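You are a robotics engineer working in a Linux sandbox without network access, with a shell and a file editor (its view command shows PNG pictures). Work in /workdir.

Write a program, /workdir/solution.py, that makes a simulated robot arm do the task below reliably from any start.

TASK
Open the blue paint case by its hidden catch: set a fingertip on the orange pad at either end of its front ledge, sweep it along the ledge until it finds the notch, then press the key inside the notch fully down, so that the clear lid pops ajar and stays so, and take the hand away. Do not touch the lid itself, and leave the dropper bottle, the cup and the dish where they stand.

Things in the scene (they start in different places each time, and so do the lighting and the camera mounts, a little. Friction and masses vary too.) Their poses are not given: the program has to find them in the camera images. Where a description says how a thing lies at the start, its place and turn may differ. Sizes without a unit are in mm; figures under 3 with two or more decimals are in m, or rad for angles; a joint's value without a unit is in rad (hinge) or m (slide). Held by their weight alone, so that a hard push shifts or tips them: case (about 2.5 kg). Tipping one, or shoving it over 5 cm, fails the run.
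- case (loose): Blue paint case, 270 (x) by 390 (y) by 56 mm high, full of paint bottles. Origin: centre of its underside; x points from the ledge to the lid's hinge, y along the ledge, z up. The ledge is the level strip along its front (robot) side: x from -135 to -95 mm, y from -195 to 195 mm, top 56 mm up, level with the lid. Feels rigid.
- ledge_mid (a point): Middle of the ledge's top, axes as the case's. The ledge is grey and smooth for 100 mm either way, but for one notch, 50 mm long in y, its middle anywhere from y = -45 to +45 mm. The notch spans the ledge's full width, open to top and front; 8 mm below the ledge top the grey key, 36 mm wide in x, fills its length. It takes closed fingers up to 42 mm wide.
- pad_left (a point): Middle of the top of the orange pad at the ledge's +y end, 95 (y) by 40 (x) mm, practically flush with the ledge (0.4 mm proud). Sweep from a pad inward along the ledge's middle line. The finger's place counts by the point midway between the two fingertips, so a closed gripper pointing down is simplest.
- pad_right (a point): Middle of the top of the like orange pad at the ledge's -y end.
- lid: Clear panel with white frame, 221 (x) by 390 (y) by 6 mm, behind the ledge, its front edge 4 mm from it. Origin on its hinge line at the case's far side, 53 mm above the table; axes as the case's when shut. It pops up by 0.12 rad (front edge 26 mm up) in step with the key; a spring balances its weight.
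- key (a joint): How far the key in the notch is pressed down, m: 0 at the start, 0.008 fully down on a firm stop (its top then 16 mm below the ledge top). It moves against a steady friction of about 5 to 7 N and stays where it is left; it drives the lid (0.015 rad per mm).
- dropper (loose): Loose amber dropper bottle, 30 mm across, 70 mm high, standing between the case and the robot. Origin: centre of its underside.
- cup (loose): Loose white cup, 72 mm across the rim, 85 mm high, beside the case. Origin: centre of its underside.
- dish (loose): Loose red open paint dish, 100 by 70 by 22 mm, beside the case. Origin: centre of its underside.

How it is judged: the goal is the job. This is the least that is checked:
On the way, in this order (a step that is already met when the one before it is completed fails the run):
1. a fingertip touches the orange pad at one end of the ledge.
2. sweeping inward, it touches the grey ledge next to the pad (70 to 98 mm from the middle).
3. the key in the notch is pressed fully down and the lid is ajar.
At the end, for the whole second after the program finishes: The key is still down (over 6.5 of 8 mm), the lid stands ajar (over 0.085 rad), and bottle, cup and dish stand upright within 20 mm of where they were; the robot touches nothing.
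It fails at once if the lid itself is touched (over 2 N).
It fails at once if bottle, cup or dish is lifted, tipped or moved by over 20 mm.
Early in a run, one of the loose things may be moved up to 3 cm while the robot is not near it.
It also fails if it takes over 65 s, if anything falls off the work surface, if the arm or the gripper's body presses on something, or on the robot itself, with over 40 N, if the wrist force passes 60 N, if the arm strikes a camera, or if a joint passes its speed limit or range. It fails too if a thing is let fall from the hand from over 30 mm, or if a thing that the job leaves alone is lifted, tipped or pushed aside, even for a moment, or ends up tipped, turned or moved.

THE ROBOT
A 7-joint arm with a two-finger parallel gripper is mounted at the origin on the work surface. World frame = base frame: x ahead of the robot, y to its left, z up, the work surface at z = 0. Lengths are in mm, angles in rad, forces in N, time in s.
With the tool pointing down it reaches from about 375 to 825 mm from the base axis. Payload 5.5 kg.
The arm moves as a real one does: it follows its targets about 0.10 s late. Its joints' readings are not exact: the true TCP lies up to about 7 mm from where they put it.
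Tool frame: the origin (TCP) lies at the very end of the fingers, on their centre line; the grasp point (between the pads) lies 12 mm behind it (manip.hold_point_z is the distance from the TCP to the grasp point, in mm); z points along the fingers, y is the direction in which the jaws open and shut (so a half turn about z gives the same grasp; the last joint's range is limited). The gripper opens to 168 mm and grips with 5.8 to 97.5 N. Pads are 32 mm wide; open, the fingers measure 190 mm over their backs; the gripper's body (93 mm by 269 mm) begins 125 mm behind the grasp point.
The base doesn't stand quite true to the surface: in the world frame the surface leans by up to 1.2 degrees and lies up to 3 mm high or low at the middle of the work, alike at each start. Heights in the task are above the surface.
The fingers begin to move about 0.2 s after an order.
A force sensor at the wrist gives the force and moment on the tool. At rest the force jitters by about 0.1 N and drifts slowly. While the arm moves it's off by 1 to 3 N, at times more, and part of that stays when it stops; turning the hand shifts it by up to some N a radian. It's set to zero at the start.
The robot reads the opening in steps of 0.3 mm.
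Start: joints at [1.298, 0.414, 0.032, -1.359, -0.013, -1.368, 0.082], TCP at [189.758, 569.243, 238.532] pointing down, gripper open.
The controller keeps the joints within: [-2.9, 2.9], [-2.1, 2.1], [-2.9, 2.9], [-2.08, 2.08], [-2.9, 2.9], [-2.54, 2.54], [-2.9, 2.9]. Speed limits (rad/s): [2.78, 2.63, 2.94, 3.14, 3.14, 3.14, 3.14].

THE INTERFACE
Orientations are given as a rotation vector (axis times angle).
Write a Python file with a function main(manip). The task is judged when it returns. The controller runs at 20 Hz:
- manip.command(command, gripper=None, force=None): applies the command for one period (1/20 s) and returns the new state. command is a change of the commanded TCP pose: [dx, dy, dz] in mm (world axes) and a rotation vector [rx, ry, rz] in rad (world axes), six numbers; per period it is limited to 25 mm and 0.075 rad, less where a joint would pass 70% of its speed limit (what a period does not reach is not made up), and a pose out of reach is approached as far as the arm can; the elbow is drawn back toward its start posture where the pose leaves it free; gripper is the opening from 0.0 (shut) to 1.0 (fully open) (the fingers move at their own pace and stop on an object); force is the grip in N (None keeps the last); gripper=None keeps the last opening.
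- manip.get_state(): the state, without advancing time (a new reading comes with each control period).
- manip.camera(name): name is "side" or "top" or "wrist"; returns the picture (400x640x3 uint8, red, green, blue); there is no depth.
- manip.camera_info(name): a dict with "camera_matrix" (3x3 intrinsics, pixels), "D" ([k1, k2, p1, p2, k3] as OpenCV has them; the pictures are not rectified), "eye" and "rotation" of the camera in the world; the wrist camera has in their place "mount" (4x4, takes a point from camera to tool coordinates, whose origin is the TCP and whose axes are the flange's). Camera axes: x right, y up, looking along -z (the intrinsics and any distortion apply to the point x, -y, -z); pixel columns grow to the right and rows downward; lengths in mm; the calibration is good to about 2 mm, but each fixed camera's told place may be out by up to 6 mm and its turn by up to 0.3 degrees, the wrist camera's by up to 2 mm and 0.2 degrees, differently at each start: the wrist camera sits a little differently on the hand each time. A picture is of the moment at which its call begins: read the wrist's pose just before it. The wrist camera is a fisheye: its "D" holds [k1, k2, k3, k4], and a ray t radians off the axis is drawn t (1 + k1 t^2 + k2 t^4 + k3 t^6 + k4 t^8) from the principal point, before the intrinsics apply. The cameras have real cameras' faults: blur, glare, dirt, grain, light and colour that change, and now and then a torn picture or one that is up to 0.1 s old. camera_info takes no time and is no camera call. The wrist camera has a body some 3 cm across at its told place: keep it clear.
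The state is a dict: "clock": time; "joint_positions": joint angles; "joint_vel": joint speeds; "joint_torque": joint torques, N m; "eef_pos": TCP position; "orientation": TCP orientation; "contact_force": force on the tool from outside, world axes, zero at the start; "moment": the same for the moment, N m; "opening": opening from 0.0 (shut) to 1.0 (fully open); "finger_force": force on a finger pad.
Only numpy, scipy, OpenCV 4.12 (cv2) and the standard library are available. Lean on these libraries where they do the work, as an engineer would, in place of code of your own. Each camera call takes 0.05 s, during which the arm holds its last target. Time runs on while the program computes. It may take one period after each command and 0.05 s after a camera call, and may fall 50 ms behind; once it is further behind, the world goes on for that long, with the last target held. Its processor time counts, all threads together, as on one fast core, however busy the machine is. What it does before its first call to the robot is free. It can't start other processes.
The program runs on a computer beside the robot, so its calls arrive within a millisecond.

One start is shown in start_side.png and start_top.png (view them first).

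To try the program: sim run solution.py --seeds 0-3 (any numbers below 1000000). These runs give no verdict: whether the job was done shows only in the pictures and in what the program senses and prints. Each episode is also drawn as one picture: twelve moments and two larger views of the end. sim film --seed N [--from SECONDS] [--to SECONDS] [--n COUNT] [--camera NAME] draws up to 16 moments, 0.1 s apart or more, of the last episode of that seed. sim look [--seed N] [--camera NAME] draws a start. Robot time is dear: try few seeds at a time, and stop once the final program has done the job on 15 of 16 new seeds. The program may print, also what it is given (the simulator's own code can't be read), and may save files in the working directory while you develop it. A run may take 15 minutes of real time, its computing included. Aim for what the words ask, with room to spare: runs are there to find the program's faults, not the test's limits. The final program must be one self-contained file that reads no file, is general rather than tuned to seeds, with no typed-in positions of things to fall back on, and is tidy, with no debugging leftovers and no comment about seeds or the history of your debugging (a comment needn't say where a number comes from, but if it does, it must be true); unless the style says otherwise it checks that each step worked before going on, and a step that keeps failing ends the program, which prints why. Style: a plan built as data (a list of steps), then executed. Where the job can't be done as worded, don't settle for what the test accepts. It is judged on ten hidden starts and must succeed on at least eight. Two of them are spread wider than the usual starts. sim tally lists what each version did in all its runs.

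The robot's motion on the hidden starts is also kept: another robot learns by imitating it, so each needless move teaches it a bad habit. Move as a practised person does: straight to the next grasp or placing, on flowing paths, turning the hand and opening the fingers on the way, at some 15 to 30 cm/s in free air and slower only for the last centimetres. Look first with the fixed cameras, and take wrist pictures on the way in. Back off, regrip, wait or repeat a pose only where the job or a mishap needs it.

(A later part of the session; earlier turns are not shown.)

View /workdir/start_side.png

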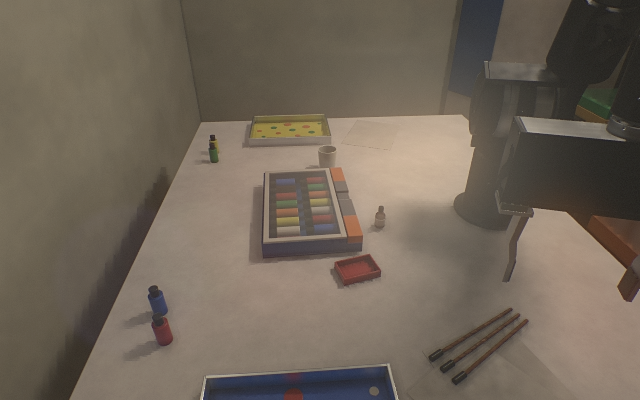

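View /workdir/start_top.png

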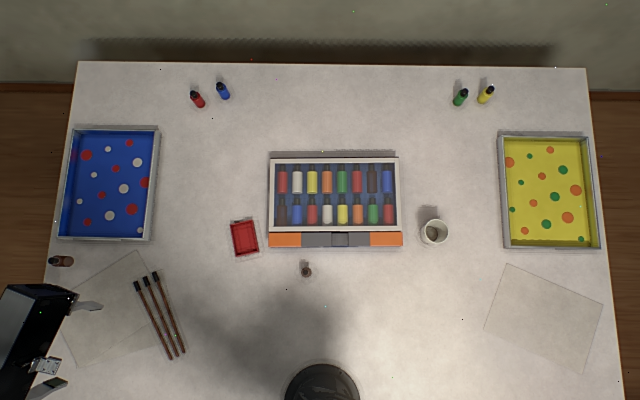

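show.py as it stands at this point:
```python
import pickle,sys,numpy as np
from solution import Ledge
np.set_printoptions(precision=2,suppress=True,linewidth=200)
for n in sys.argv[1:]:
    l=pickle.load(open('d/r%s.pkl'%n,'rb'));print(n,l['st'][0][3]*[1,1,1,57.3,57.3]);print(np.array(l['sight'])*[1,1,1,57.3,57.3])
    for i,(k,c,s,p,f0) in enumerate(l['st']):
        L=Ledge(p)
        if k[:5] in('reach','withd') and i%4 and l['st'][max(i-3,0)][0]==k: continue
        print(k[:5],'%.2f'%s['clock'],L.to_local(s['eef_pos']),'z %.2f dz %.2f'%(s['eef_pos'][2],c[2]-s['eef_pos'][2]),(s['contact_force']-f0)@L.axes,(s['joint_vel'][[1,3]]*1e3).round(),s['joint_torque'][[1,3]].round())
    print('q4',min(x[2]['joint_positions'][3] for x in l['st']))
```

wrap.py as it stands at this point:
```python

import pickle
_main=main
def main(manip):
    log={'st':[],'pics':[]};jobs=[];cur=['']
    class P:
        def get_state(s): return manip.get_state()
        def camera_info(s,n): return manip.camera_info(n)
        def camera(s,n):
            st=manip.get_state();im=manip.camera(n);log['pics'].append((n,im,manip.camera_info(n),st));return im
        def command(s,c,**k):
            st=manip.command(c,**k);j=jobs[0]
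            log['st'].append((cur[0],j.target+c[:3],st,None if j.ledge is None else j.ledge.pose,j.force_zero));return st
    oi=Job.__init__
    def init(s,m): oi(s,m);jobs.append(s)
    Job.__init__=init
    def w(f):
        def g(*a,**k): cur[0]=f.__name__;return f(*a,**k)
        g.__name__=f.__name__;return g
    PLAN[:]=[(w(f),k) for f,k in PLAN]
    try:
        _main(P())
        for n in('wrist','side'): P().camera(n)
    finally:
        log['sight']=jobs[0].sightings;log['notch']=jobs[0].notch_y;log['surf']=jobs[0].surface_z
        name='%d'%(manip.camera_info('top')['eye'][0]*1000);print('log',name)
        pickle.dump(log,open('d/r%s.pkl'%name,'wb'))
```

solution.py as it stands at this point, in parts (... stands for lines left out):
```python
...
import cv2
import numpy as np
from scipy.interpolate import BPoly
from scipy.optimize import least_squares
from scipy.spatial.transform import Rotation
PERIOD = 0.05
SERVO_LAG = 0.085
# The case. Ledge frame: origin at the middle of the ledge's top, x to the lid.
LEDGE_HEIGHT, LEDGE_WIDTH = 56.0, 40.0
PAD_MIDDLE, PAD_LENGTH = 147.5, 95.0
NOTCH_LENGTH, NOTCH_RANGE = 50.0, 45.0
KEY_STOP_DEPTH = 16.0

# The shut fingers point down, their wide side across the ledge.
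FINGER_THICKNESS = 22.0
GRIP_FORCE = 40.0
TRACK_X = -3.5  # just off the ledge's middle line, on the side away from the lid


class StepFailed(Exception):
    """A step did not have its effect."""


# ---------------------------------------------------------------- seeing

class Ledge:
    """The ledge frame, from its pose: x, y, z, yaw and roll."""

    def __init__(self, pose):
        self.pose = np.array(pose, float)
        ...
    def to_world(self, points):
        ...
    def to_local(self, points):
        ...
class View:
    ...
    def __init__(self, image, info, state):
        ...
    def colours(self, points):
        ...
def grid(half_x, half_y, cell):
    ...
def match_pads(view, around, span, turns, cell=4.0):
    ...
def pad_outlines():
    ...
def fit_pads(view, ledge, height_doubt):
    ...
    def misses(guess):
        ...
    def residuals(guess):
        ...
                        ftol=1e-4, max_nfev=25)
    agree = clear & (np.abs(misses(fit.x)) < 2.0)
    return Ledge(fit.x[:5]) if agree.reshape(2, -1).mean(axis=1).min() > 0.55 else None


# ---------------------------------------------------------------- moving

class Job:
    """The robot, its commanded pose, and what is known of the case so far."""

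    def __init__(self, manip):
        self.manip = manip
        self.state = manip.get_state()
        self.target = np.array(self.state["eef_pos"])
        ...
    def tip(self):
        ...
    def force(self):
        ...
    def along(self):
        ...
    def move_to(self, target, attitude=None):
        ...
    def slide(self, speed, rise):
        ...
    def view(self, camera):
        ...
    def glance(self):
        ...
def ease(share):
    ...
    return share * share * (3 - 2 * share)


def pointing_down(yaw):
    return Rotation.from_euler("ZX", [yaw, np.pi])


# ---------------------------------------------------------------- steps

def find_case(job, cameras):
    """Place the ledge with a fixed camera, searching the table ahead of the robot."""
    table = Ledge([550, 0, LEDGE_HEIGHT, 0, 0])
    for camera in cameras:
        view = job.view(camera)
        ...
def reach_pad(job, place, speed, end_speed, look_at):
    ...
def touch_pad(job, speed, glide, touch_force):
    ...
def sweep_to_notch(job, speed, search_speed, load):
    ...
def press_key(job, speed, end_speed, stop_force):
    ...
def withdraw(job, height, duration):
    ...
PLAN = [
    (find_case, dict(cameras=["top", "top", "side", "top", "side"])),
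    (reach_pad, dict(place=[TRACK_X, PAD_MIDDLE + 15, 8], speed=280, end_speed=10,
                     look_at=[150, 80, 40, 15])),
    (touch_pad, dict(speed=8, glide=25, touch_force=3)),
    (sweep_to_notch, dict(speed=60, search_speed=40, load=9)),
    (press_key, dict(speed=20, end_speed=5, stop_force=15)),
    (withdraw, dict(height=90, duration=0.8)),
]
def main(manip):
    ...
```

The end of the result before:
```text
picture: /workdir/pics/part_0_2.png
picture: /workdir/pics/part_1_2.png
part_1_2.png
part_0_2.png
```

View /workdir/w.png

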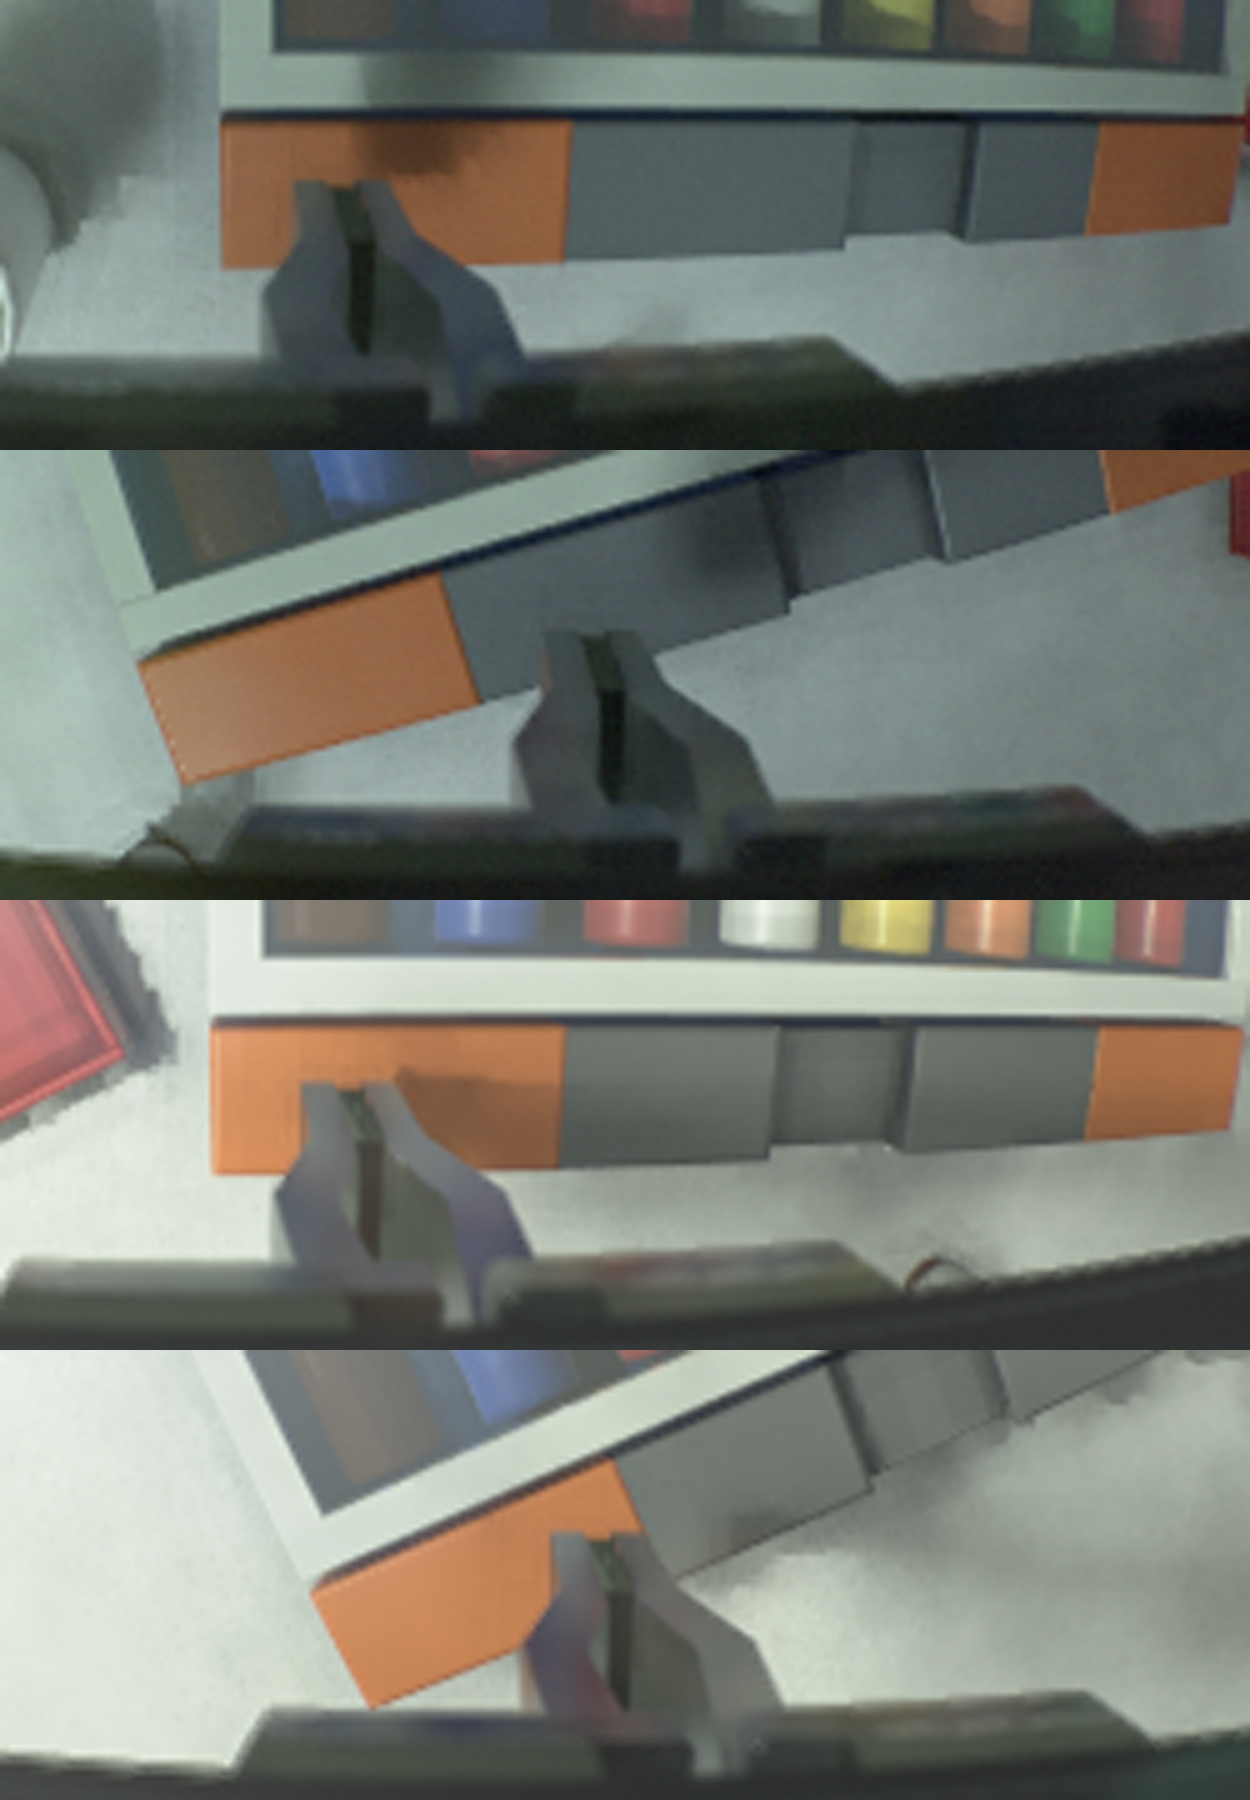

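```bash
cd /workdir; python3 - <<'E'
s=open('solution.py').read()
s=s.replace('''FINGER_THICKNESS = 22.0
''','''FINGER_WIDTH, FINGER_THICKNESS = 32.0, 22.0
''').replace('''on the side away from the lid
''','''on the side away from the lid
PLAY = (NOTCH_LENGTH - FINGER_THICKNESS) / 2  # room on either side of the fingers in the notch

# The arm.
WRIST_HEIGHT = 444.0  # from the fingertips up to the wrist joint
WRIST_NEAREST = 435.0  # closer to the base axis than this, the elbow nears its limit
WRIST_DRAW = 0.2  # least approach of the wrist to the base, per mm of sweep
''')
a=s.index("class Job:");b=s.index("# ---------------------------------------------------------------- steps")
s=s[:a]+'''class Track:
    """The fingers' line on the ledge; `along` counts from the middle toward the chosen pad.

    Shoulder and elbow stick when they stop or reverse, which jolts the fingertips by
    a millimetre or more. So the hand leans a few degrees and rights itself as it sweeps,
    by just enough that the wrist keeps drawing nearer to the base.
    """

    def __init__(self, ledge, side):
        self.ledge, self.side = ledge, side
        self.axes = Ledge([0, 0, 0, ledge.yaw, 0]).axes * [1, side, 1]
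        x, self.foot, _ = -ledge.pose[:3] @ self.axes  # the base axis, seen from the ledge
        self.distance = TRACK_X - x

    def along(self, point):
        return (point - self.ledge.pose[:3]) @ self.axes[:, 1]

    def lean(self, along):
        """Tilt of the hand away from the robot."""
        places = np.array([-NOTCH_RANGE - PLAY, along])
        at_end, here = np.maximum(self.foot + WRIST_DRAW * self.distance - places, 0) ** 2
        room = max(WRIST_NEAREST - np.hypot(self.distance, places[0] - self.foot), 0)
        return ((at_end - here) / (2 * self.distance) + room) / WRIST_HEIGHT

    def pose(self, along, z):
        """TCP position and attitude that put the fingertips' lowest edge at height z."""
        lean = self.lean(along)
        position = self.ledge.pose[:3] + self.axes @ [TRACK_X - 20 * lean, along, 0]
        position[2] = z + FINGER_WIDTH / 2 * lean
        return position, Rotation.from_euler("ZYX", [self.ledge.yaw, lean, np.pi])


class Job:
    """The robot, its commanded pose, and what is known of the case so far."""

    def __init__(self, manip):
        self.manip = manip
        self.state = manip.get_state()
        self.target = np.array(self.state["eef_pos"])
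        self.attitude = Rotation.from_rotvec(self.state["orientation"])
        self.force_zero = np.zeros(3)
        self.track = None
        self.sightings = []
        self.place = None  # commanded place on the track: along and z
        self.glide = 0.0  # speed along the track, handed from one step to the next
        self.surface_z = None
        self.notch = None

    @property
    def force(self):
        """Force on the fingers: toward the lid, against the sweep, and up."""
        return (self.state["contact_force"] - self.force_zero) @ self.track.axes

    @property
    def along(self):
        return self.track.along(self.state["eef_pos"])

    @property
    def tip_z(self):
        return self.state["eef_pos"][2] - FINGER_WIDTH / 2 * self.track.lean(self.along)

    def move_to(self, target, attitude):
        """Command a pose for one period, fingers shut."""
        turn = (attitude * self.attitude.inv()).as_rotvec()
        self.state = self.manip.command([*(target - self.target), *turn],
                                        gripper=0.0, force=GRIP_FORCE)
        self.target, self.attitude = np.array(target), attitude

    def slide(self, speed, rise):
        """One period on the track: ease toward `speed` inward, and go up by `rise`."""
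        self.glide += np.clip(speed - self.glide, -12, 8)
        self.place = self.place + [-self.glide * PERIOD, rise]
        self.move_to(*self.track.pose(*self.place))

    def view(self, camera):
        state = self.manip.get_state()
        return View(self.manip.camera(camera), self.manip.camera_info(camera), state)

    def glance(self):
        """Update the track from a wrist picture; the median outvotes a stale one."""
        view = self.view("wrist")
        x, y, _, yaw, _ = self.track.ledge.pose
        rough = match_pads(view, Ledge([x, y, LEDGE_HEIGHT, yaw, 0]), span=48,
                           turns=np.linspace(-0.12, 0.12, 7))
        seen = fit_pads(view, rough, height_doubt=6.0)
        if seen is not None:
            self.sightings.append(seen.pose)
            self.track = Track(Ledge(np.median(self.sightings[-3:], axis=0)), self.track.side)

    def seen_z(self, along):
        """Height of the ledge's top as the cameras have it."""
        return self.track.ledge.to_world([0, self.track.side * along, 0])[2]


def ease(share):
    """Smooth rise from 0 to 1."""
    share = np.clip(share, 0.0, 1.0)
    return share * share * (3 - 2 * share)


# ---------------------------------------------------------------- steps

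def find_case(job, cameras):
    """Place the ledge with a fixed camera, and choose the pad to start from."""
    table = Ledge([550, 0, LEDGE_HEIGHT, 0, 0])
    for camera in cameras:
        view = job.view(camera)
        rough = match_pads(view, table, span=(220, 280), turns=np.linspace(-0.7, 0.7, 29), cell=6.0)
        ledge = fit_pads(view, rough, height_doubt=0.5)
        if ledge is not None:
            # The left pad is nearer the hand; the right serves if that sweep would lead outward.
            left = Track(ledge, side=1)
            job.track = left if left.foot < 90 else Track(ledge, side=-1)
            return
    raise StepFailed("the fixed cameras do not show both orange pads")


def reach_pad(job, along, height, speed, end_speed, look_at):
    """Arc over the loose things and down to just above the pad, looking on the way."""
    def aim():
        job.place = np.array([along, job.seen_z(along) + height])
        return job.track.pose(*job.place)

    start, start_attitude, first_aim = job.target, job.attitude, aim()[0]
    knots = [start, start + [0.5, 0.5, 0] * (first_aim - start), first_aim + [0, 0, 130], first_aim]
    curve = BPoly(np.array(knots)[:, None], [0, 1])(np.linspace(0, 1, 200))
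    arc = np.r_[0, np.cumsum(np.linalg.norm(np.diff(curve, axis=0), axis=1))]
    looks, done, pace, shift, periods = list(look_at), 0.0, 0.0, np.zeros(3), 1.0
    while done < arc[-1]:
        left = arc[-1] - done
        look = bool(looks) and left < looks[0] and periods == 1.0
        # A picture costs a period: the commands before and after it each make up half.
        dt = PERIOD * (1.5 if look else periods)
        pace = min(pace + 700 * dt, speed, np.sqrt(500 * left) + end_speed, 5 * left + end_speed)
        done = min(done + pace * dt, arc[-1])
        position, attitude = aim()
        shift += 0.3 * (position - first_aim - shift)
        turn = (attitude * start_attitude.inv()).as_rotvec()
        job.move_to([np.interp(done, arc, axis) for axis in curve.T] + shift,
                    Rotation.from_rotvec(turn * ease(done / (arc[-1] - 30))) * start_attitude)
        periods = 1.5 if look else 1.0
        if look:
            looks.pop(0)
            job.glance()
    for _ in range(8):
        if len(job.sightings) >= 3:
            return
        job.glance()
    raise StepFailed("the wrist camera does not show both orange pads")


def touch_pad(job, end_speed, glide, touch_force):
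    """Settle on the pad, already gliding inward so that no joint stands still."""
    readings = []
    while not readings or job.force[2] < touch_force:
        readings.append(job.state["contact_force"])
        job.force_zero = np.mean(readings[-12:-1] or readings, axis=0)
        height = job.place[1] - job.seen_z(job.along)
        if height < -12:
            raise StepFailed("no pad under the fingers")
        room = job.along - (PAD_MIDDLE - PAD_LENGTH / 2 + FINGER_THICKNESS / 2)
        sink = np.clip(3 * height, end_speed, 15)
        job.slide(np.clip(3 * room, 0, glide), -sink * PERIOD)
    job.place[1] += end_speed * SERVO_LAG
    job.surface_z = job.tip_z


def sweep_to_notch(job, speed, search_speed, load):
    """Slide inward under a light load until the fingertips sink into the notch."""
    last_touch, last_error, drift, adrift = job.along, 0.0, 0.0, 0
    while job.along > -NOTCH_RANGE - PLAY:
        _, drag, pressing = job.force
        touching = pressing > 0.35 * load
        adrift = 0 if touching else adrift + 1
        if touching:
            last_touch, job.surface_z = job.along, job.tip_z
        near_notch = job.along < NOTCH_RANGE + PLAY + 8
        if near_notch and job.surface_z - job.tip_z > 1.5:
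            job.notch = last_touch - PLAY
            return
        if drag > 25 or pressing > 45:
            raise StepFailed("the fingers caught on the ledge")
        wanted = search_speed if near_notch else speed
        if near_notch and adrift > 2:
            wanted = np.clip(4 * (job.place[0] - last_touch + PLAY), 5, wanted)
        error = pressing - load
        drift += 0.001 * np.clip(error, -2, 2)
        search = min(0.05 * max(adrift - 3, 0), 0.4)
        job.slide(wanted, 0.02 * (error - last_error) + 0.015 * error + drift - search)
        last_error = error
    raise StepFailed("no notch felt along the ledge")


def press_key(job, speed, end_speed, stop_force):
    """Go down the middle of the notch until the key meets its stop."""
    pace = 5.0
    while job.force[2] < stop_force:
        if job.surface_z - job.place[1] > KEY_STOP_DEPTH + 8:
            raise StepFailed("no stop felt under the key")
        depth = job.surface_z - job.tip_z
        pace = min(pace + 5, np.clip(3 * (KEY_STOP_DEPTH - 1 - depth), end_speed, speed))
        job.slide(4 * (job.place[0] - job.notch), -pace * PERIOD)
    depth = job.surface_z - job.tip_z
    print(f"key pressed: {job.force[2]:.0f} N at {depth:.1f} mm below the ledge")
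    if depth < KEY_STOP_DEPTH - 1.2:
        raise StepFailed(f"the fingers stopped only {depth:.1f} mm below the ledge")


def withdraw(job, height, duration):
    """Lift the hand straight up, past the lid's edge."""
    start = job.target
    for share in np.linspace(0, 1, round(duration / PERIOD) + 1)[1:]:
        job.move_to(start + [0, 0, 3 + height * ease(share)], job.attitude)


PLAN = [
    (find_case, dict(cameras=["top", "top", "side", "top", "side"])),
    (reach_pad, dict(along=PAD_MIDDLE + 25, height=10, speed=280, end_speed=15,
                     look_at=[150, 80, 40, 20])),
    (touch_pad, dict(end_speed=3, glide=30, touch_force=1.5)),
    (sweep_to_notch, dict(speed=50, search_speed=40, load=2.5)),
    (press_key, dict(speed=20, end_speed=5, stop_force=15)),
    (withdraw, dict(height=90, duration=0.8)),
]


'''+s[s.index("def main("):]
open('solution.py','w').write(s)
w=open('wrap.py').read().replace("None if j.ledge is None else j.ledge.pose","None if j.track is None else j.track.ledge.pose").replace("notch_y","notch")
open('wrap.py','w').write(w)
E
cat > show.py <<'E'
import pickle,sys,numpy as np,cv2
from solution import *
np.set_printoptions(precision=2,suppress=True,linewidth=200)
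verbose=sys.argv[1]=='-v';rows=[]
for n in sys.argv[1+verbose:]:
    l=pickle.load(open('d/r%s.pkl'%n,'rb'));L=Ledge(l['st'][-1][3]);D=[1,1,1,57.3,57.3]
    nm,im,info,st=l['pics'][-2];v=View(im,info,st)
    f=fit_pads(v,match_pads(v,Ledge([*L.pose[:2],56,L.yaw,0]),48,np.linspace(-.4,.4,21)),6.)
    K=np.array([x[0][:5] for x in l['st']]);T=np.array([x[2]['clock'] for x in l['st']]);P=np.array([L.to_local(x[2]['eef_pos']) for x in l['st']])
    F=np.array([(x[2]['contact_force']-x[4])@L.axes for x in l['st']]);V=np.array([x[2]['joint_vel'][[1,3]]*1e3 for x in l['st']]);sw=K=='sweep'
    print(n,'ledge',L.pose*D,'top-wrist',(l['st'][0][3]-L.pose)[:2],'n',len(l['sight']),'foot %.0f'%Track(L,1).foot,'moved',f and np.r_[L.to_local(f.pose[:3])[:2],(f.yaw-L.yaw)*57.3],'q4 %.2f'%min(x[2]['joint_positions'][3] for x in l['st']))
    if sw.any(): print('    land',P[sw][0],'sweep Fz mean %.1f max %.1f contact %.2f'%(F[sw,2].mean(),F[sw,2].max(),(F[sw,2][:-8]>.8).mean()),'press |Fxy|',np.abs(F[K=='press'][:,:2]).max(0,initial=0),'notch',l['notch'])
    if verbose:
      for i,(k,c,s,p,f0) in enumerate(l['st']):
        if k[:5] not in('reach','withd'): print(k[:5],'%.2f'%T[i],P[i],'dz %.2f'%(c[2]-s['eef_pos'][2]+.52),F[i],V[i].round())
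    g=np.full((300,900,3),255,np.uint8);t0=T[K=='touch'][0]-.5
    def pl(y,col,o,k): cv2.polylines(g,[np.c_[(T-t0)*115,o-y*k].astype(np.int32)],False,col,1,cv2.LINE_AA)
    for y in(0,5,10,15): pl(T*0+y,(200,200,200),240,10)
    pl(F[:,2],(0,0,255),240,10);pl(np.abs(F[:,1]),(0,160,0),240,10);pl(P[:,2],(255,0,0),70,10);pl(V[:,0],(0,0,0),70,.5)
    for i in np.nonzero(K[1:]!=K[:-1])[0]: cv2.line(g,(int((T[i]-t0)*115),0),(int((T[i]-t0)*115),300),(180,180,180))
    for i in np.nonzero(np.diff((np.abs(P[:,1])>70)&(np.abs(P[:,1])<98)))[0]: cv2.line(g,(int((T[i]-t0)*115),200),(int((T[i]-t0)*115),300),(0,140,255))
    cv2.putText(g,n,(5,290),0,.5,(0,0,0))
    rows.append(np.hstack([g,cv2.resize(im[130:280,220:470],(500,300))[...,::-1]]))
cv2.imwrite('w.png',np.vstack(rows))
E
cat solution.py wrap.py > dev.py; sim run dev.py --seeds 1-2 | tee o.txt; python3 show.py -v $(awk '/ log /{print $2}' o.txt)
```

View /workdir/w.png

```text
seed 1: ran (11.55 s)
  peaks (forces smoothed over 0.04 s; joint_speed as a share of its limit): {'wrist_N': 19.39, 'joint_speed': 0.18}
  printed:
    key pressed: 18 N at 15.7 mm below the ledge
    done
    log 337460
seed 2: ran (10.45 s)
  peaks (forces smoothed over 0.04 s; joint_speed as a share of its limit): {'wrist_N': 20.53, 'joint_speed': 0.21}
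  printed:
    key pressed: 19 N at 15.9 mm below the ledge
    done
    log 348874
seed 1 drawn, picture: /workdir/pics/film_8_1.png
seed 2 drawn, picture: /workdir/pics/film_8_2.png
2 run
337460 ledge [480.77  39.72  56.64  11.75  -0.09] top-wrist [-10.55   2.57] n 4 foot 59 moved [-2.18 -2.54  0.12] q4 -1.86
    land [ -5.35 115.42  -0.37] sweep Fz mean 2.4 max 5.9 contact 0.85 press |Fxy| [1.71 5.43] notch -17.92195585490634
touch 2.50 [ -5.87 174.78  14.18] dz -2.68 [0.16 0.77 0.15] [  3. -51.]
touch 2.55 [ -5.69 174.61  12.92] dz -2.18 [-0.07  1.13 -0.04] [  1. -49.]
touch 2.60 [ -5.52 173.61  11.85] dz -1.85 [-0.17  0.6   0.23] [  1. -46.]
touch 2.65 [ -5.49 172.33  10.87] dz -1.63 [0.15 0.31 0.8 ] [ -1. -45.]
touch 2.70 [ -5.5  170.81   9.92] dz -1.43 [-0.06 -0.37  0.72] [  0. -45.]
touch 2.75 [ -5.55 169.09   8.97] dz -1.24 [-0.   -0.36  0.72] [ -0. -47.]
touch 2.80 [ -5.62 167.31   8.03] dz -1.04 [-0.18 -0.23  0.53] [ -0. -47.]
touch 2.85 [ -5.71 165.55   7.08] dz -0.82 [ 0.32 -0.29  0.06] [  1. -47.]
touch 2.90 [ -5.81 163.85   6.16] dz -0.50 [-0.25  0.03 -0.21] [  0. -43.]
touch 2.95 [ -5.92 162.22   5.28] dz -0.14 [-0.62 -0.16 -0.08] [ -0. -43.]
touch 3.00 [ -6.07 160.63   4.45] dz 0.26 [-0.64 -0.16 -0.07] [  0. -39.]
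touch 3.05 [ -6.17 159.08   3.76] dz 0.57 [-0.08 -0.56 -0.6 ] [ -8. -38.]
touch 3.10 [ -6.18 157.58   3.34] dz 0.67 [-0.11 -0.11 -0.3 ] [-18. -35.]
touch 3.15 [ -6.09 156.13   3.15] dz 0.60 [0.4  0.04 0.09] [-25. -35.]
touch 3.20 [ -5.93 154.69   3.11] dz 0.41 [ 0.74  0.02 -0.53] [-28. -33.]
touch 3.25 [ -5.76 153.26   3.13] dz 0.20 [ 0.66  0.39 -0.56] [-27. -31.]
touch 3.30 [ -5.62 151.81   3.14] dz 0.02 [-0.08  0.05 -0.16] [-25. -30.]
touch 3.35 [ -5.52 150.35   3.13] dz -0.12 [-0.58 -0.4   0.01] [-23. -30.]
touch 3.40 [ -5.47 148.88   3.06] dz -0.21 [ 0.09 -0.21  0.34] [-20. -30.]
touch 3.45 [ -5.44 147.39   2.96] dz -0.26 [-0.    0.38  0.52] [-19. -30.]
touch 3.50 [ -5.43 145.89   2.83] dz -0.28 [ 0.04  0.33 -0.05] [-18. -29.]
touch 3.55 [ -5.44 144.39   2.67] dz -0.28 [ 0.34  0.42 -0.27] [-17. -31.]
touch 3.60 [ -5.45 142.89   2.51] dz -0.27 [ 0.25  0.04 -0.72] [-16. -29.]
touch 3.65 [ -5.45 141.39   2.35] dz -0.27 [ 0.1  -0.   -0.63] [-16. -29.]
touch 3.70 [ -5.46 139.88   2.19] dz -0.25 [-0.13 -0.27 -0.38] [-16. -29.]
touch 3.75 [ -5.46 138.38   2.03] dz -0.25 [ 0.77 -0.06 -0.13] [-16. -29.]
touch 3.80 [ -5.45 136.87   1.88] dz -0.26 [ 0.41 -0.06  0.14] [-15. -28.]
touch 3.85 [ -5.45 135.38   1.73] dz -0.26 [ 0.21  0.34 -0.24] [-15. -27.]
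touch 3.90 [ -5.45 133.88   1.57] dz -0.26 [-0.53  0.27  0.16] [-16. -28.]
touch 3.95 [ -5.45 132.38   1.42] dz -0.26 [-0.61 -0.15 -0.54] [-15. -28.]
touch 4.00 [ -5.44 130.87   1.27] dz -0.26 [-0.29  0.13  0.01] [-15. -28.]
touch 4.05 [ -5.43 129.38   1.11] dz -0.27 [-0.09  0.37  0.35] [-14. -27.]
touch 4.10 [ -5.43 127.88   0.96] dz -0.27 [-0.33  0.11  0.06] [-14. -27.]
touch 4.15 [ -5.43 126.38   0.81] dz -0.27 [ 0.13 -0.36  0.48] [-14. -27.]
touch 4.20 [ -5.42 124.88   0.65] dz -0.27 [-0.16 -0.37  0.42] [-14. -26.]
touch 4.25 [ -5.42 123.38   0.49] dz -0.27 [-0.13 -0.59 -0.  ] [-14. -26.]
touch 4.30 [ -5.42 121.88   0.33] dz -0.27 [0.17 0.02 0.21] [-13. -26.]
touch 4.35 [ -5.41 120.38   0.18] dz -0.27 [-0.04 -0.01  0.6 ] [-13. -26.]
touch 4.40 [ -5.41 118.88   0.02] dz -0.27 [-0.2   0.11  0.7 ] [-13. -24.]
touch 4.45 [ -5.41 117.42  -0.13] dz -0.27 [-0.24 -0.21  0.39] [-13. -26.]
touch 4.50 [ -5.39 116.15  -0.28] dz -0.28 [0.15 2.12 2.75] [-13. -21.]
sweep 4.55 [ -5.35 115.42  -0.37] dz 0.07 [-0.07  5.96  5.9 ] [-14. -16.]
sweep 4.60 [ -5.27 114.7   -0.33] dz 0.14 [-0.    4.89  4.59] [-18. -17.]
sweep 4.65 [ -5.16 113.22  -0.22] dz 0.03 [0.42 1.77 2.28] [-19. -23.]
sweep 4.70 [ -5.14 111.12  -0.17] dz -0.08 [0.35 0.93 0.88] [-20. -30.]
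sweep 4.75 [ -5.21 108.71  -0.18] dz -0.13 [0.58 2.56 2.55] [-19. -31.]
sweep 4.80 [ -5.26 106.19  -0.22] dz -0.07 [0.31 3.33 3.64] [-19. -31.]
sweep 4.85 [ -5.27 103.54  -0.23] dz -0.03 [0.69 2.95 3.14] [-20. -31.]
sweep 4.90 [ -5.28 100.78  -0.23] dz -0.04 [0.02 1.96 2.25] [-19. -31.]
sweep 4.95 [-5.31 98.07 -0.24] dz -0.06 [-0.39  1.74  2.32] [-18. -31.]
sweep 5.00 [-5.31 95.63 -0.27] dz -0.05 [-0.48  3.31  4.22] [-20. -28.]
sweep 5.05 [-5.26 93.33 -0.27] dz 0.00 [-0.59  4.24  4.02] [-20. -27.]
sweep 5.10 [-5.2  90.82 -0.24] dz -0.01 [0.2  3.21 2.47] [-19. -29.]
sweep 5.15 [-5.2  88.16 -0.24] dz -0.06 [0.28 1.55 2.4 ] [-18. -30.]
sweep 5.20 [-5.26 85.49 -0.28] dz -0.04 [-0.02  1.65  1.77] [-18. -31.]
sweep 5.25 [-5.29 83.04 -0.31] dz -0.03 [0.04 3.69 2.47] [-18. -28.]
sweep 5.30 [-5.26 80.81 -0.33] dz -0.01 [-0.27  4.47  4.84] [-19. -26.]
sweep 5.35 [-5.16 78.55 -0.31] dz 0.04 [-0.37  4.61  4.91] [-20. -25.]
sweep 5.40 [-5.08 76.12 -0.27] dz 0.02 [-0.31  4.22  4.11] [-19. -27.]
sweep 5.45 [-5.04 73.53 -0.23] dz -0.01 [0.21 3.92 3.74] [-19. -28.]
sweep 5.50 [-5.04 70.94 -0.21] dz -0.03 [-0.06  3.93  4.32] [-19. -28.]
sweep 5.55 [-5.04 68.45 -0.2 ] dz -0.01 [0.58 4.89 5.31] [-18. -28.]
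sweep 5.60 [-5.03 65.97 -0.18] dz 0.03 [0.02 5.93 4.95] [-18. -27.]
sweep 5.65 [-5.01 63.47 -0.15] dz 0.02 [0.37 4.87 4.16] [-18. -26.]
sweep 5.70 [-5.01 61.01 -0.1 ] dz -0.02 [-0.18  4.07  3.81] [-17. -25.]
sweep 5.75 [-5.03 58.72 -0.07] dz -0.03 [0.39 4.9  3.88] [-16. -24.]
sweep 5.80 [-5.04 56.63 -0.05] dz -0.02 [0.19 4.14 4.3 ] [-15. -22.]
sweep 5.85 [-5.03 54.79 -0.06] dz 0.03 [-0.07  5.26  5.12] [-16. -22.]
sweep 5.90 [-5.   53.07 -0.05] dz 0.08 [-0.39  6.11  5.35] [-15. -21.]
sweep 5.95 [-4.94 51.23 -0.01] dz 0.11 [-0.57  5.49  4.45] [-16. -21.]
sweep 6.00 [-4.91 49.18  0.03] dz 0.08 [-0.95  3.71  4.32] [-16. -22.]
sweep 6.05 [-4.92 47.04  0.06] dz 0.09 [0.3  3.28 4.08] [-15. -22.]
sweep 6.10 [-4.93 44.98  0.08] dz 0.10 [0.01 4.04 3.92] [-15. -21.]
sweep 6.15 [-4.94 42.94  0.11] dz 0.10 [0.2  3.86 3.39] [-15. -22.]
sweep 6.20 [-4.92 40.89  0.14] dz 0.09 [-0.24  3.9   3.38] [-15. -20.]
sweep 6.25 [-4.91 38.85  0.17] dz 0.09 [0.03 3.71 3.57] [-15. -21.]
sweep 6.30 [-4.9  36.84  0.19] dz 0.11 [0.1  2.96 2.5 ] [-15. -21.]
sweep 6.35 [-4.87 34.84  0.22] dz 0.07 [-0.46  2.8   2.24] [-15. -21.]
sweep 6.40 [-4.84 32.84  0.24] dz 0.06 [-0.01  3.28  3.05] [-14. -21.]
sweep 6.45 [-4.81 30.88  0.25] dz 0.09 [0.21 2.85 2.54] [-15. -20.]
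sweep 6.50 [-4.77 28.94  0.27] dz 0.08 [0.14 2.51 2.54] [-15. -20.]
sweep 6.55 [-4.73 26.98  0.3 ] dz 0.07 [0.12 3.38 3.07] [-14. -20.]
sweep 6.60 [-4.68 25.02  0.31] dz 0.09 [0.09 3.   2.22] [-14. -20.]
sweep 6.65 [-4.65 23.08  0.33] dz 0.07 [-0.07  2.56  2.88] [-15. -20.]
sweep 6.70 [-4.6  21.14  0.34] dz 0.09 [-0.95  2.18  3.25] [-14. -21.]
sweep 6.75 [-4.56 19.21  0.36] dz 0.11 [0.21 3.01 3.15] [-14. -20.]
sweep 6.80 [-4.52 17.28  0.38] dz 0.11 [-0.35  3.38  1.9 ] [-14. -21.]
sweep 6.85 [-4.48 15.33  0.4 ] dz 0.07 [-0.01  3.28  2.4 ] [-14. -20.]
sweep 6.90 [-4.42 13.35  0.4 ] dz 0.09 [-0.06  2.02  1.72] [-15. -20.]
sweep 6.95 [-4.39 11.36  0.39] dz 0.10 [-0.53  2.03  1.83] [-13. -21.]
sweep 7.00 [-4.37  9.4   0.36] dz 0.13 [-0.11  1.23  1.36] [-12. -20.]
sweep 7.05 [-4.34  7.45  0.33] dz 0.14 [0.42 0.66 0.53] [-13. -20.]
sweep 7.10 [-4.3   5.54  0.3 ] dz 0.13 [-0.33  1.69  1.59] [-12. -18.]
sweep 7.15 [-4.26  3.68  0.29] dz 0.17 [-0.26  3.05  2.4 ] [-13. -19.]
sweep 7.20 [-4.19  1.83  0.28] dz 0.19 [-0.68  2.85  2.26] [-13. -18.]
sweep 7.25 [-4.09 -0.04  0.3 ] dz 0.18 [-0.41  1.66  1.71] [-14. -20.]
sweep 7.30 [-4.   -1.93  0.29] dz 0.17 [-0.46  0.73  0.96] [-14. -20.]
sweep 7.35 [-3.96 -3.92  0.27] dz 0.15 [-0.91  0.71  1.12] [-13. -20.]
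sweep 7.40 [-3.99 -6.22  0.28] dz 0.13 [-0.23 -0.35  0.22] [-11. -20.]
sweep 7.45 [-4.07 -8.63  0.29] dz 0.07 [ 0.12 -0.19  0.53] [-12. -20.]
sweep 7.50 [ -4.15 -10.94   0.28] dz 0.05 [-0.29 -0.31  0.67] [-11. -20.]
sweep 7.55 [ -4.18 -13.12   0.27] dz 0.04 [-0.56 -0.65 -0.02] [-11. -19.]
sweep 7.60 [ -4.22 -15.02   0.27] dz -0.05 [-0.15 -0.41 -0.18] [-10. -15.]
sweep 7.65 [ -4.24 -16.42   0.26] dz -0.17 [-0.26 -0.87 -0.09] [ -6. -12.]
sweep 7.70 [ -4.25 -17.31   0.22] dz -0.31 [-0.13 -0.73  0.09] [-3. -8.]
sweep 7.75 [ -4.24 -17.8    0.14] dz -0.45 [-0.23 -0.73  0.43] [ 0. -6.]
sweep 7.80 [ -4.21 -18.08   0.02] dz -0.59 [-0.24 -0.21  0.52] [-0. -8.]
sweep 7.85 [ -4.18 -18.34  -0.11] dz -0.78 [-0.19  0.2   0.12] [ 0. -9.]
sweep 7.90 [ -4.16 -18.66  -0.26] dz -1.01 [-0.11  0.1   0.03] [  0. -10.]
sweep 7.95 [ -4.15 -19.17  -0.42] dz -1.29 [ 0.25 -0.21  0.11] [ -1. -12.]
sweep 8.00 [ -4.13 -19.68  -0.61] dz -1.53 [-0.09  0.01  0.35] [ -0. -12.]
sweep 8.05 [ -4.09 -20.14  -0.82] dz -1.75 [-0.22  0.03 -0.07] [  0. -13.]
sweep 8.10 [ -3.96 -20.3   -1.08] dz -1.93 [-0.3  -0.29  0.34] [ -0. -12.]
sweep 8.15 [ -3.75 -20.23  -1.37] dz -2.07 [ 0.01 -0.38  0.25] [  0. -11.]
sweep 8.20 [ -3.5  -20.09  -1.66] dz -2.22 [ 0.19  0.28 -0.16] [  0. -11.]
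press 8.25 [ -3.31 -20.03  -1.98] dz -2.39 [-0.27 -0.15 -0.  ] [  7. -10.]
press 8.30 [ -3.28 -19.95  -2.49] dz -2.63 [-0.33 -0.01  0.69] [17. -9.]
press 8.35 [ -3.32 -19.71  -3.24] dz -2.88 [-0.34 -0.27  0.26] [ 27. -13.]
press 8.40 [ -3.39 -19.37  -4.27] dz -2.84 [ 0.22 -0.31  0.52] [ 35. -15.]
press 8.45 [ -3.54 -19.02  -5.52] dz -2.59 [ 0.31 -0.1  -0.19] [ 41. -18.]
press 8.50 [ -3.75 -18.68  -6.84] dz -2.26 [ 0.13 -0.17 -0.07] [ 41. -19.]
press 8.55 [ -3.8  -18.56  -8.05] dz -2.05 [-0.3  -1.72  4.96] [ 37. -15.]
press 8.60 [ -3.78 -18.56  -9.11] dz -2.00 [-0.49 -2.2   4.86] [ 32. -15.]
press 8.65 [ -3.77 -18.56 -10.12] dz -1.86 [-0.34 -2.98  5.22] [ 28. -18.]
press 8.70 [ -3.78 -18.57 -11.09] dz -1.61 [-0.01 -3.36  4.92] [ 25. -16.]
press 8.75 [ -3.77 -18.57 -11.94] dz -1.34 [ 0.46 -3.97  5.11] [ 22. -14.]
press 8.80 [ -3.77 -18.57 -12.65] dz -1.07 [ 0.27 -4.42  4.79] [ 18. -11.]
press 8.85 [ -3.77 -18.55 -13.22] dz -0.84 [ 0.57 -5.16  4.97] [ 13. -10.]
press 8.90 [ -3.77 -18.55 -13.65] dz -0.67 [ 0.56 -5.06  4.95] [ 8. -8.]
press 8.95 [ -3.78 -18.48 -13.97] dz -0.60 [ 0.48 -5.08  4.76] [ 6. -7.]
press 9.00 [ -3.78 -18.4  -14.22] dz -0.60 [ 0.41 -5.43  4.86] [ 4. -7.]
press 9.05 [ -3.79 -18.34 -14.46] dz -0.61 [ 0.51 -5.06  4.78] [ 4. -6.]
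press 9.10 [ -3.79 -18.34 -14.68] dz -0.65 [ 0.19 -5.38  4.86] [ 4. -5.]
press 9.15 [ -3.79 -18.34 -14.9 ] dz -0.67 [ 0.51 -5.38  5.09] [ 4. -6.]
press 9.20 [ -3.79 -18.34 -15.15] dz -0.67 [ 0.45 -5.36  5.08] [ 6. -6.]
press 9.25 [ -3.78 -18.34 -15.4 ] dz -0.68 [ 0.67 -5.38  5.04] [ 6. -5.]
press 9.30 [ -3.77 -18.39 -15.57] dz -0.75 [-0.32 -4.62 13.48] [ 4. -1.]
press 9.35 [ -3.76 -18.4  -15.65] dz -0.92 [-1.71 -4.32 17.99] [ 2. -0.]
348874 ledge [473.28 100.53  55.07  -9.88  -0.1 ] top-wrist [ 1.87 -2.23] n 4 foot -180 moved [-0.5  -0.78  0.02] q4 -1.88
    land [ -3.18 127.26  -0.71] sweep Fz mean 2.3 max 4.9 contact 0.80 press |Fxy| [2.04 5.39] notch 19.49062798145208
touch 2.55 [ -4.18 173.73  11.04] dz -1.27 [-0.15 -0.2   0.28] [  1. -39.]
touch 2.60 [ -4.03 173.39   9.99] dz -0.96 [0.33 0.1  0.42] [ -0. -47.]
touch 2.65 [ -3.97 172.65   8.78] dz -0.51 [ 0.43  0.48 -0.02] [ -0. -59.]
touch 2.70 [ -4.06 171.42   7.47] dz 0.05 [-0.09 -0.14  0.14] [-10. -73.]
touch 2.75 [ -4.16 169.85   6.36] dz 0.41 [ 0.13  0.45 -0.59] [-26. -83.]
touch 2.80 [ -4.18 168.16   5.59] dz 0.43 [-0.28 -0.1  -0.72] [-39. -87.]
touch 2.85 [ -4.06 166.52   5.11] dz 0.15 [-0.4  -0.06 -0.17] [-45. -86.]
touch 2.90 [ -3.84 165.     4.78] dz -0.24 [-0.49  0.04 -0.15] [-47. -82.]
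touch 2.95 [ -3.63 163.59   4.48] dz -0.54 [ 0.03 -0.57  0.4 ] [-44. -80.]
touch 3.00 [ -3.49 162.18   4.11] dz -0.69 [ 0.49 -0.36  0.39] [-41. -77.]
touch 3.05 [ -3.43 160.78   3.7 ] dz -0.71 [ 0.32 -0.66  0.47] [-38. -77.]
touch 3.10 [ -3.42 159.33   3.27] dz -0.65 [ 0.15  0.04 -0.19] [-38. -74.]
touch 3.15 [ -3.43 157.86   2.86] dz -0.56 [ 0.65 -0.1   0.39] [-36. -73.]
touch 3.20 [ -3.43 156.37   2.49] dz -0.47 [-0.07 -0.34  0.38] [-38. -71.]
touch 3.25 [ -3.44 154.88   2.18] dz -0.39 [-0.06 -0.35  0.17] [-39. -70.]
touch 3.30 [ -3.43 153.4    1.93] dz -0.33 [ 0.43 -0.42  0.21] [-39. -68.]
touch 3.35 [ -3.42 151.91   1.72] dz -0.28 [ 0.62 -0.35  0.58] [-40. -67.]
touch 3.40 [ -3.41 150.42   1.55] dz -0.27 [0.16 0.05 0.12] [-39. -67.]
touch 3.45 [ -3.41 148.93   1.41] dz -0.27 [-0.3   0.32  0.06] [-40. -66.]
touch 3.50 [ -3.39 147.44   1.27] dz -0.29 [-0.08  0.19  0.26] [-40. -65.]
touch 3.55 [ -3.39 145.95   1.13] dz -0.31 [0.22 0.23 0.01] [-38. -65.]
touch 3.60 [ -3.39 144.45   0.98] dz -0.31 [-0.16  0.08  0.34] [-38. -64.]
touch 3.65 [ -3.39 142.95   0.83] dz -0.30 [ 0.02 -0.32 -0.09] [-38. -64.]
touch 3.70 [ -3.39 141.45   0.67] dz -0.30 [-0.07 -0.28  0.13] [-38. -63.]
touch 3.75 [ -3.4  139.95   0.51] dz -0.29 [-0.47  0.24  0.2 ] [-37. -62.]
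touch 3.80 [ -3.41 138.44   0.35] dz -0.28 [-0.07  0.55  0.48] [-36. -62.]
touch 3.85 [ -3.41 136.94   0.18] dz -0.27 [-0.45  0.29  0.61] [-35. -63.]
touch 3.90 [ -3.41 135.44   0.03] dz -0.27 [-0.3   0.28  0.1 ] [-35. -62.]
touch 3.95 [ -3.41 133.93  -0.12] dz -0.27 [0.22 0.36 0.02] [-36. -61.]
touch 4.00 [ -3.41 132.43  -0.28] dz -0.26 [ 0.25  0.59 -0.3 ] [-35. -60.]
touch 4.05 [ -3.41 130.93  -0.43] dz -0.26 [ 0.89 -0.35 -0.7 ] [-34. -60.]
touch 4.10 [ -3.4  129.44  -0.58] dz -0.27 [ 0.24 -0.36 -0.4 ] [-34. -60.]
touch 4.15 [ -3.35 128.08  -0.71] dz -0.29 [-1.04  2.96  3.54] [-36. -55.]
sweep 4.20 [ -3.18 127.26  -0.71] dz -0.00 [-1.1   4.97  4.95] [-38. -50.]
sweep 4.25 [ -3.13 125.67  -0.64] dz -0.01 [0.22 1.8  1.02] [-43. -64.]
sweep 4.30 [ -3.28 123.38  -0.64] dz -0.11 [0.33 2.5  2.25] [-48. -77.]
sweep 4.35 [ -3.23 121.18  -0.64] dz -0.10 [-0.42  4.56  4.11] [-52. -82.]
sweep 4.40 [ -3.2  118.66  -0.59] dz -0.09 [-0.27  2.94  2.43] [-54. -86.]
sweep 4.45 [ -3.28 115.78  -0.56] dz -0.15 [-0.06  3.4   3.04] [-54. -86.]
sweep 4.50 [ -3.26 113.12  -0.54] dz -0.15 [-0.91  4.44  4.63] [-53. -82.]
sweep 4.55 [ -3.22 110.59  -0.51] dz -0.12 [-0.1   3.73  3.37] [-51. -81.]
sweep 4.60 [ -3.27 107.93  -0.5 ] dz -0.14 [0.14 2.49 3.  ] [-49. -82.]
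sweep 4.65 [ -3.31 105.34  -0.52] dz -0.11 [0.16 2.7  3.93] [-49. -79.]
sweep 4.70 [ -3.29 102.93  -0.54] dz -0.06 [-0.06  2.83  3.95] [-48. -78.]
sweep 4.75 [ -3.28 100.51  -0.53] dz -0.03 [0.1  4.07 4.23] [-49. -76.]
sweep 4.80 [-3.27 98.14 -0.5 ] dz -0.03 [0.23 4.22 3.61] [-49. -75.]
sweep 4.85 [-3.31 95.6  -0.48] dz -0.04 [0.13 3.64 2.76] [-48. -76.]
sweep 4.90 [-3.38 92.96 -0.48] dz -0.04 [-0.05  2.77  3.18] [-47. -78.]
sweep 4.95 [-3.44 90.33 -0.51] dz 0.02 [-0.15  2.29  2.14] [-46. -77.]
sweep 5.00 [-3.63 87.49 -0.59] dz 0.08 [-0.47  0.07 -1.16] [-44. -78.]
sweep 5.05 [-3.62 85.04 -0.65] dz 0.02 [-1.28  4.54  4.52] [-45. -69.]
sweep 5.10 [-3.42 82.97 -0.59] dz 0.12 [0.48 3.36 2.64] [-45. -67.]
sweep 5.15 [-3.41 80.49 -0.54] dz 0.04 [-0.35  1.5   1.57] [-46. -71.]
sweep 5.20 [-3.46 77.88 -0.53] dz 0.01 [-0.04  3.03  2.19] [-44. -70.]
sweep 5.25 [-3.39 75.51 -0.51] dz 0.00 [0.01 4.01 3.79] [-43. -68.]
sweep 5.30 [-3.35 73.06 -0.47] dz 0.02 [-0.31  3.46  2.5 ] [-44. -67.]
sweep 5.35 [-3.37 70.53 -0.45] dz -0.02 [-0.18  3.48  3.17] [-42. -67.]
sweep 5.40 [-3.36 68.12 -0.44] dz 0.00 [-0.63  4.59  4.15] [-42. -66.]
sweep 5.45 [-3.35 65.74 -0.4 ] dz 0.02 [-0.13  3.71  3.89] [-41. -65.]
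sweep 5.50 [-3.38 63.32 -0.37] dz 0.02 [-0.84  3.52  3.77] [-41. -63.]
sweep 5.55 [-3.43 61.   -0.33] dz 0.01 [-0.47  3.5   3.74] [-38. -58.]
sweep 5.60 [-3.47 58.85 -0.31] dz 0.02 [-0.35  4.19  3.94] [-34. -54.]
sweep 5.65 [-3.48 56.89 -0.29] dz 0.05 [-0.27  4.22  3.71] [-32. -50.]
sweep 5.70 [-3.48 55.   -0.28] dz 0.06 [0.24 4.18 4.46] [-31. -48.]
sweep 5.75 [-3.48 53.13 -0.25] dz 0.10 [0.33 3.96 4.54] [-31. -48.]
sweep 5.80 [-3.5  51.23 -0.23] dz 0.13 [0.28 4.3  4.52] [-31. -49.]
sweep 5.85 [-3.56 49.3  -0.2 ] dz 0.16 [-0.14  3.53  4.44] [-32. -49.]
sweep 5.90 [-3.62 47.36 -0.18] dz 0.19 [0.31 3.73 4.37] [-32. -47.]
sweep 5.95 [-3.7  45.45 -0.15] dz 0.22 [-0.34  4.01  3.91] [-31. -49.]
sweep 6.00 [-3.78 43.52 -0.13] dz 0.24 [0.04 3.21 3.36] [-30. -48.]
sweep 6.05 [-3.9  41.53 -0.13] dz 0.27 [-0.67  3.1   3.79] [-30. -48.]
sweep 6.10 [-3.99 39.64 -0.14] dz 0.34 [-0.15  3.19  3.16] [-29. -47.]
sweep 6.15 [-4.07 37.76 -0.13] dz 0.36 [-0.13  3.    2.59] [-29. -45.]
sweep 6.20 [-4.15 35.73 -0.13] dz 0.39 [0.23 2.42 1.36] [-29. -46.]
sweep 6.25 [-4.13 33.49 -0.1 ] dz 0.34 [-0.06  1.32  1.68] [-28. -45.]
sweep 6.30 [-4.04 31.13 -0.06] dz 0.32 [0.64 1.1  0.75] [-27. -45.]
sweep 6.35 [-3.98 28.77 -0.02] dz 0.27 [-0.27  1.44  0.37] [-27. -44.]
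sweep 6.40 [-3.92 26.5  -0.  ] dz 0.24 [-0.5  -0.2  -0.24] [-26. -44.]
sweep 6.45 [-3.85 24.37  0.01] dz 0.20 [ 0.22 -0.06  0.32] [-25. -41.]
sweep 6.50 [-3.79 22.52  0.04] dz 0.12 [-0.19 -0.83 -0.49] [-21. -33.]
sweep 6.55 [-3.72 21.16  0.07] dz -0.05 [ 0.2  -0.47 -0.49] [-15. -23.]
sweep 6.60 [-3.53 20.33  0.09] dz -0.24 [-0.41 -0.97 -0.45] [ -6. -11.]
sweep 6.65 [-3.32 19.94  0.05] dz -0.43 [-0.22 -0.43 -0.68] [-1. -6.]
sweep 6.70 [-3.18 19.72 -0.05] dz -0.61 [ 0.05  0.03 -0.43] [-0. -8.]
sweep 6.75 [-3.07 19.5  -0.19] dz -0.80 [ 0.11  0.2  -0.35] [ -0. -10.]
sweep 6.80 [-3.   19.21 -0.36] dz -1.00 [ 0.28  0.25 -0.52] [ -0. -13.]
sweep 6.85 [-2.92 18.86 -0.57] dz -1.23 [ 0.14 -0.1   0.01] [  1. -15.]
sweep 6.90 [-2.81 18.46 -0.8 ] dz -1.42 [-0.14  0.   -0.16] [  1. -16.]
sweep 6.95 [-2.68 18.04 -1.02] dz -1.63 [-0.01  0.05 -0.44] [  1. -15.]
sweep 7.00 [-2.54 17.62 -1.25] dz -1.85 [ 0.18 -0.09 -0.3 ] [ -0. -15.]
sweep 7.05 [-2.44 17.39 -1.51] dz -2.03 [-0.1  -0.34 -0.22] [ -1. -15.]
sweep 7.10 [-2.42 17.44 -1.8 ] dz -2.17 [-0.26 -0.12 -0.11] [  0. -16.]
press 7.15 [-2.44 17.64 -2.12] dz -2.35 [0.05 0.   0.25] [  4. -13.]
press 7.20 [-2.5  17.93 -2.58] dz -2.64 [-0.09 -0.41  0.09] [14. -9.]
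press 7.25 [-2.55 18.33 -3.27] dz -2.94 [-0.51 -0.33 -0.  ] [28. -8.]
press 7.30 [-2.6  18.72 -4.27] dz -2.94 [ 0.04 -0.06  0.26] [ 38. -11.]
press 7.35 [-2.76 19.   -5.51] dz -2.70 [-0.67  0.15 -0.32] [ 43. -15.]
press 7.40 [-2.99 19.14 -6.86] dz -2.36 [-0.32  0.03 -0.32] [ 43. -17.]
press 7.45 [-3.14 19.19 -8.14] dz -2.07 [ 1.37 -1.    5.1 ] [ 38. -17.]
press 7.50 [-3.12 19.19 -9.26] dz -1.95 [ 0.33 -1.45  5.18] [ 33. -14.]
press 7.55 [ -3.1   19.16 -10.3 ] dz -1.80 [ 0.02 -0.91  5.07] [ 31. -15.]
press 7.60 [ -3.09  19.16 -11.27] dz -1.55 [ 0.24 -1.48  5.2 ] [ 26. -16.]
press 7.65 [ -3.09  19.15 -12.14] dz -1.26 [ 0.35 -2.05  4.83] [ 23. -14.]
press 7.70 [ -3.08  19.15 -12.85] dz -1.00 [ 0.54 -1.51  4.45] [ 17. -11.]
press 7.75 [ -3.08  19.16 -13.42] dz -0.77 [ 0.71 -2.21  4.19] [ 13. -10.]
press 7.80 [ -3.08  19.17 -13.86] dz -0.59 [ 1.07 -3.02  4.65] [ 9. -8.]
press 7.85 [ -3.09  19.18 -14.18] dz -0.52 [ 1.35 -3.77  4.43] [ 6. -6.]
press 7.90 [ -3.08  19.2  -14.41] dz -0.53 [ 1.35 -4.44  4.39] [ 5. -6.]
press 7.95 [ -3.09  19.23 -14.63] dz -0.56 [ 1.49 -4.13  4.54] [ 4. -6.]
press 8.00 [ -3.12  19.29 -14.86] dz -0.59 [ 1.85 -4.51  4.81] [ 5. -5.]
press 8.05 [ -3.16  19.38 -15.11] dz -0.59 [ 1.71 -4.21  4.77] [ 6. -5.]
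press 8.10 [ -3.2   19.48 -15.37] dz -0.57 [ 1.93 -4.25  5.1 ] [ 6. -6.]
press 8.15 [ -3.23  19.55 -15.64] dz -0.55 [ 2.04 -4.41  4.79] [ 7. -6.]
press 8.20 [ -3.25  19.6  -15.91] dz -0.53 [ 1.85 -4.98  8.16] [ 6. -4.]
press 8.25 [ -3.23  19.6  -16.05] dz -0.65 [ 0.38 -5.39 18.53] [1. 1.]
```

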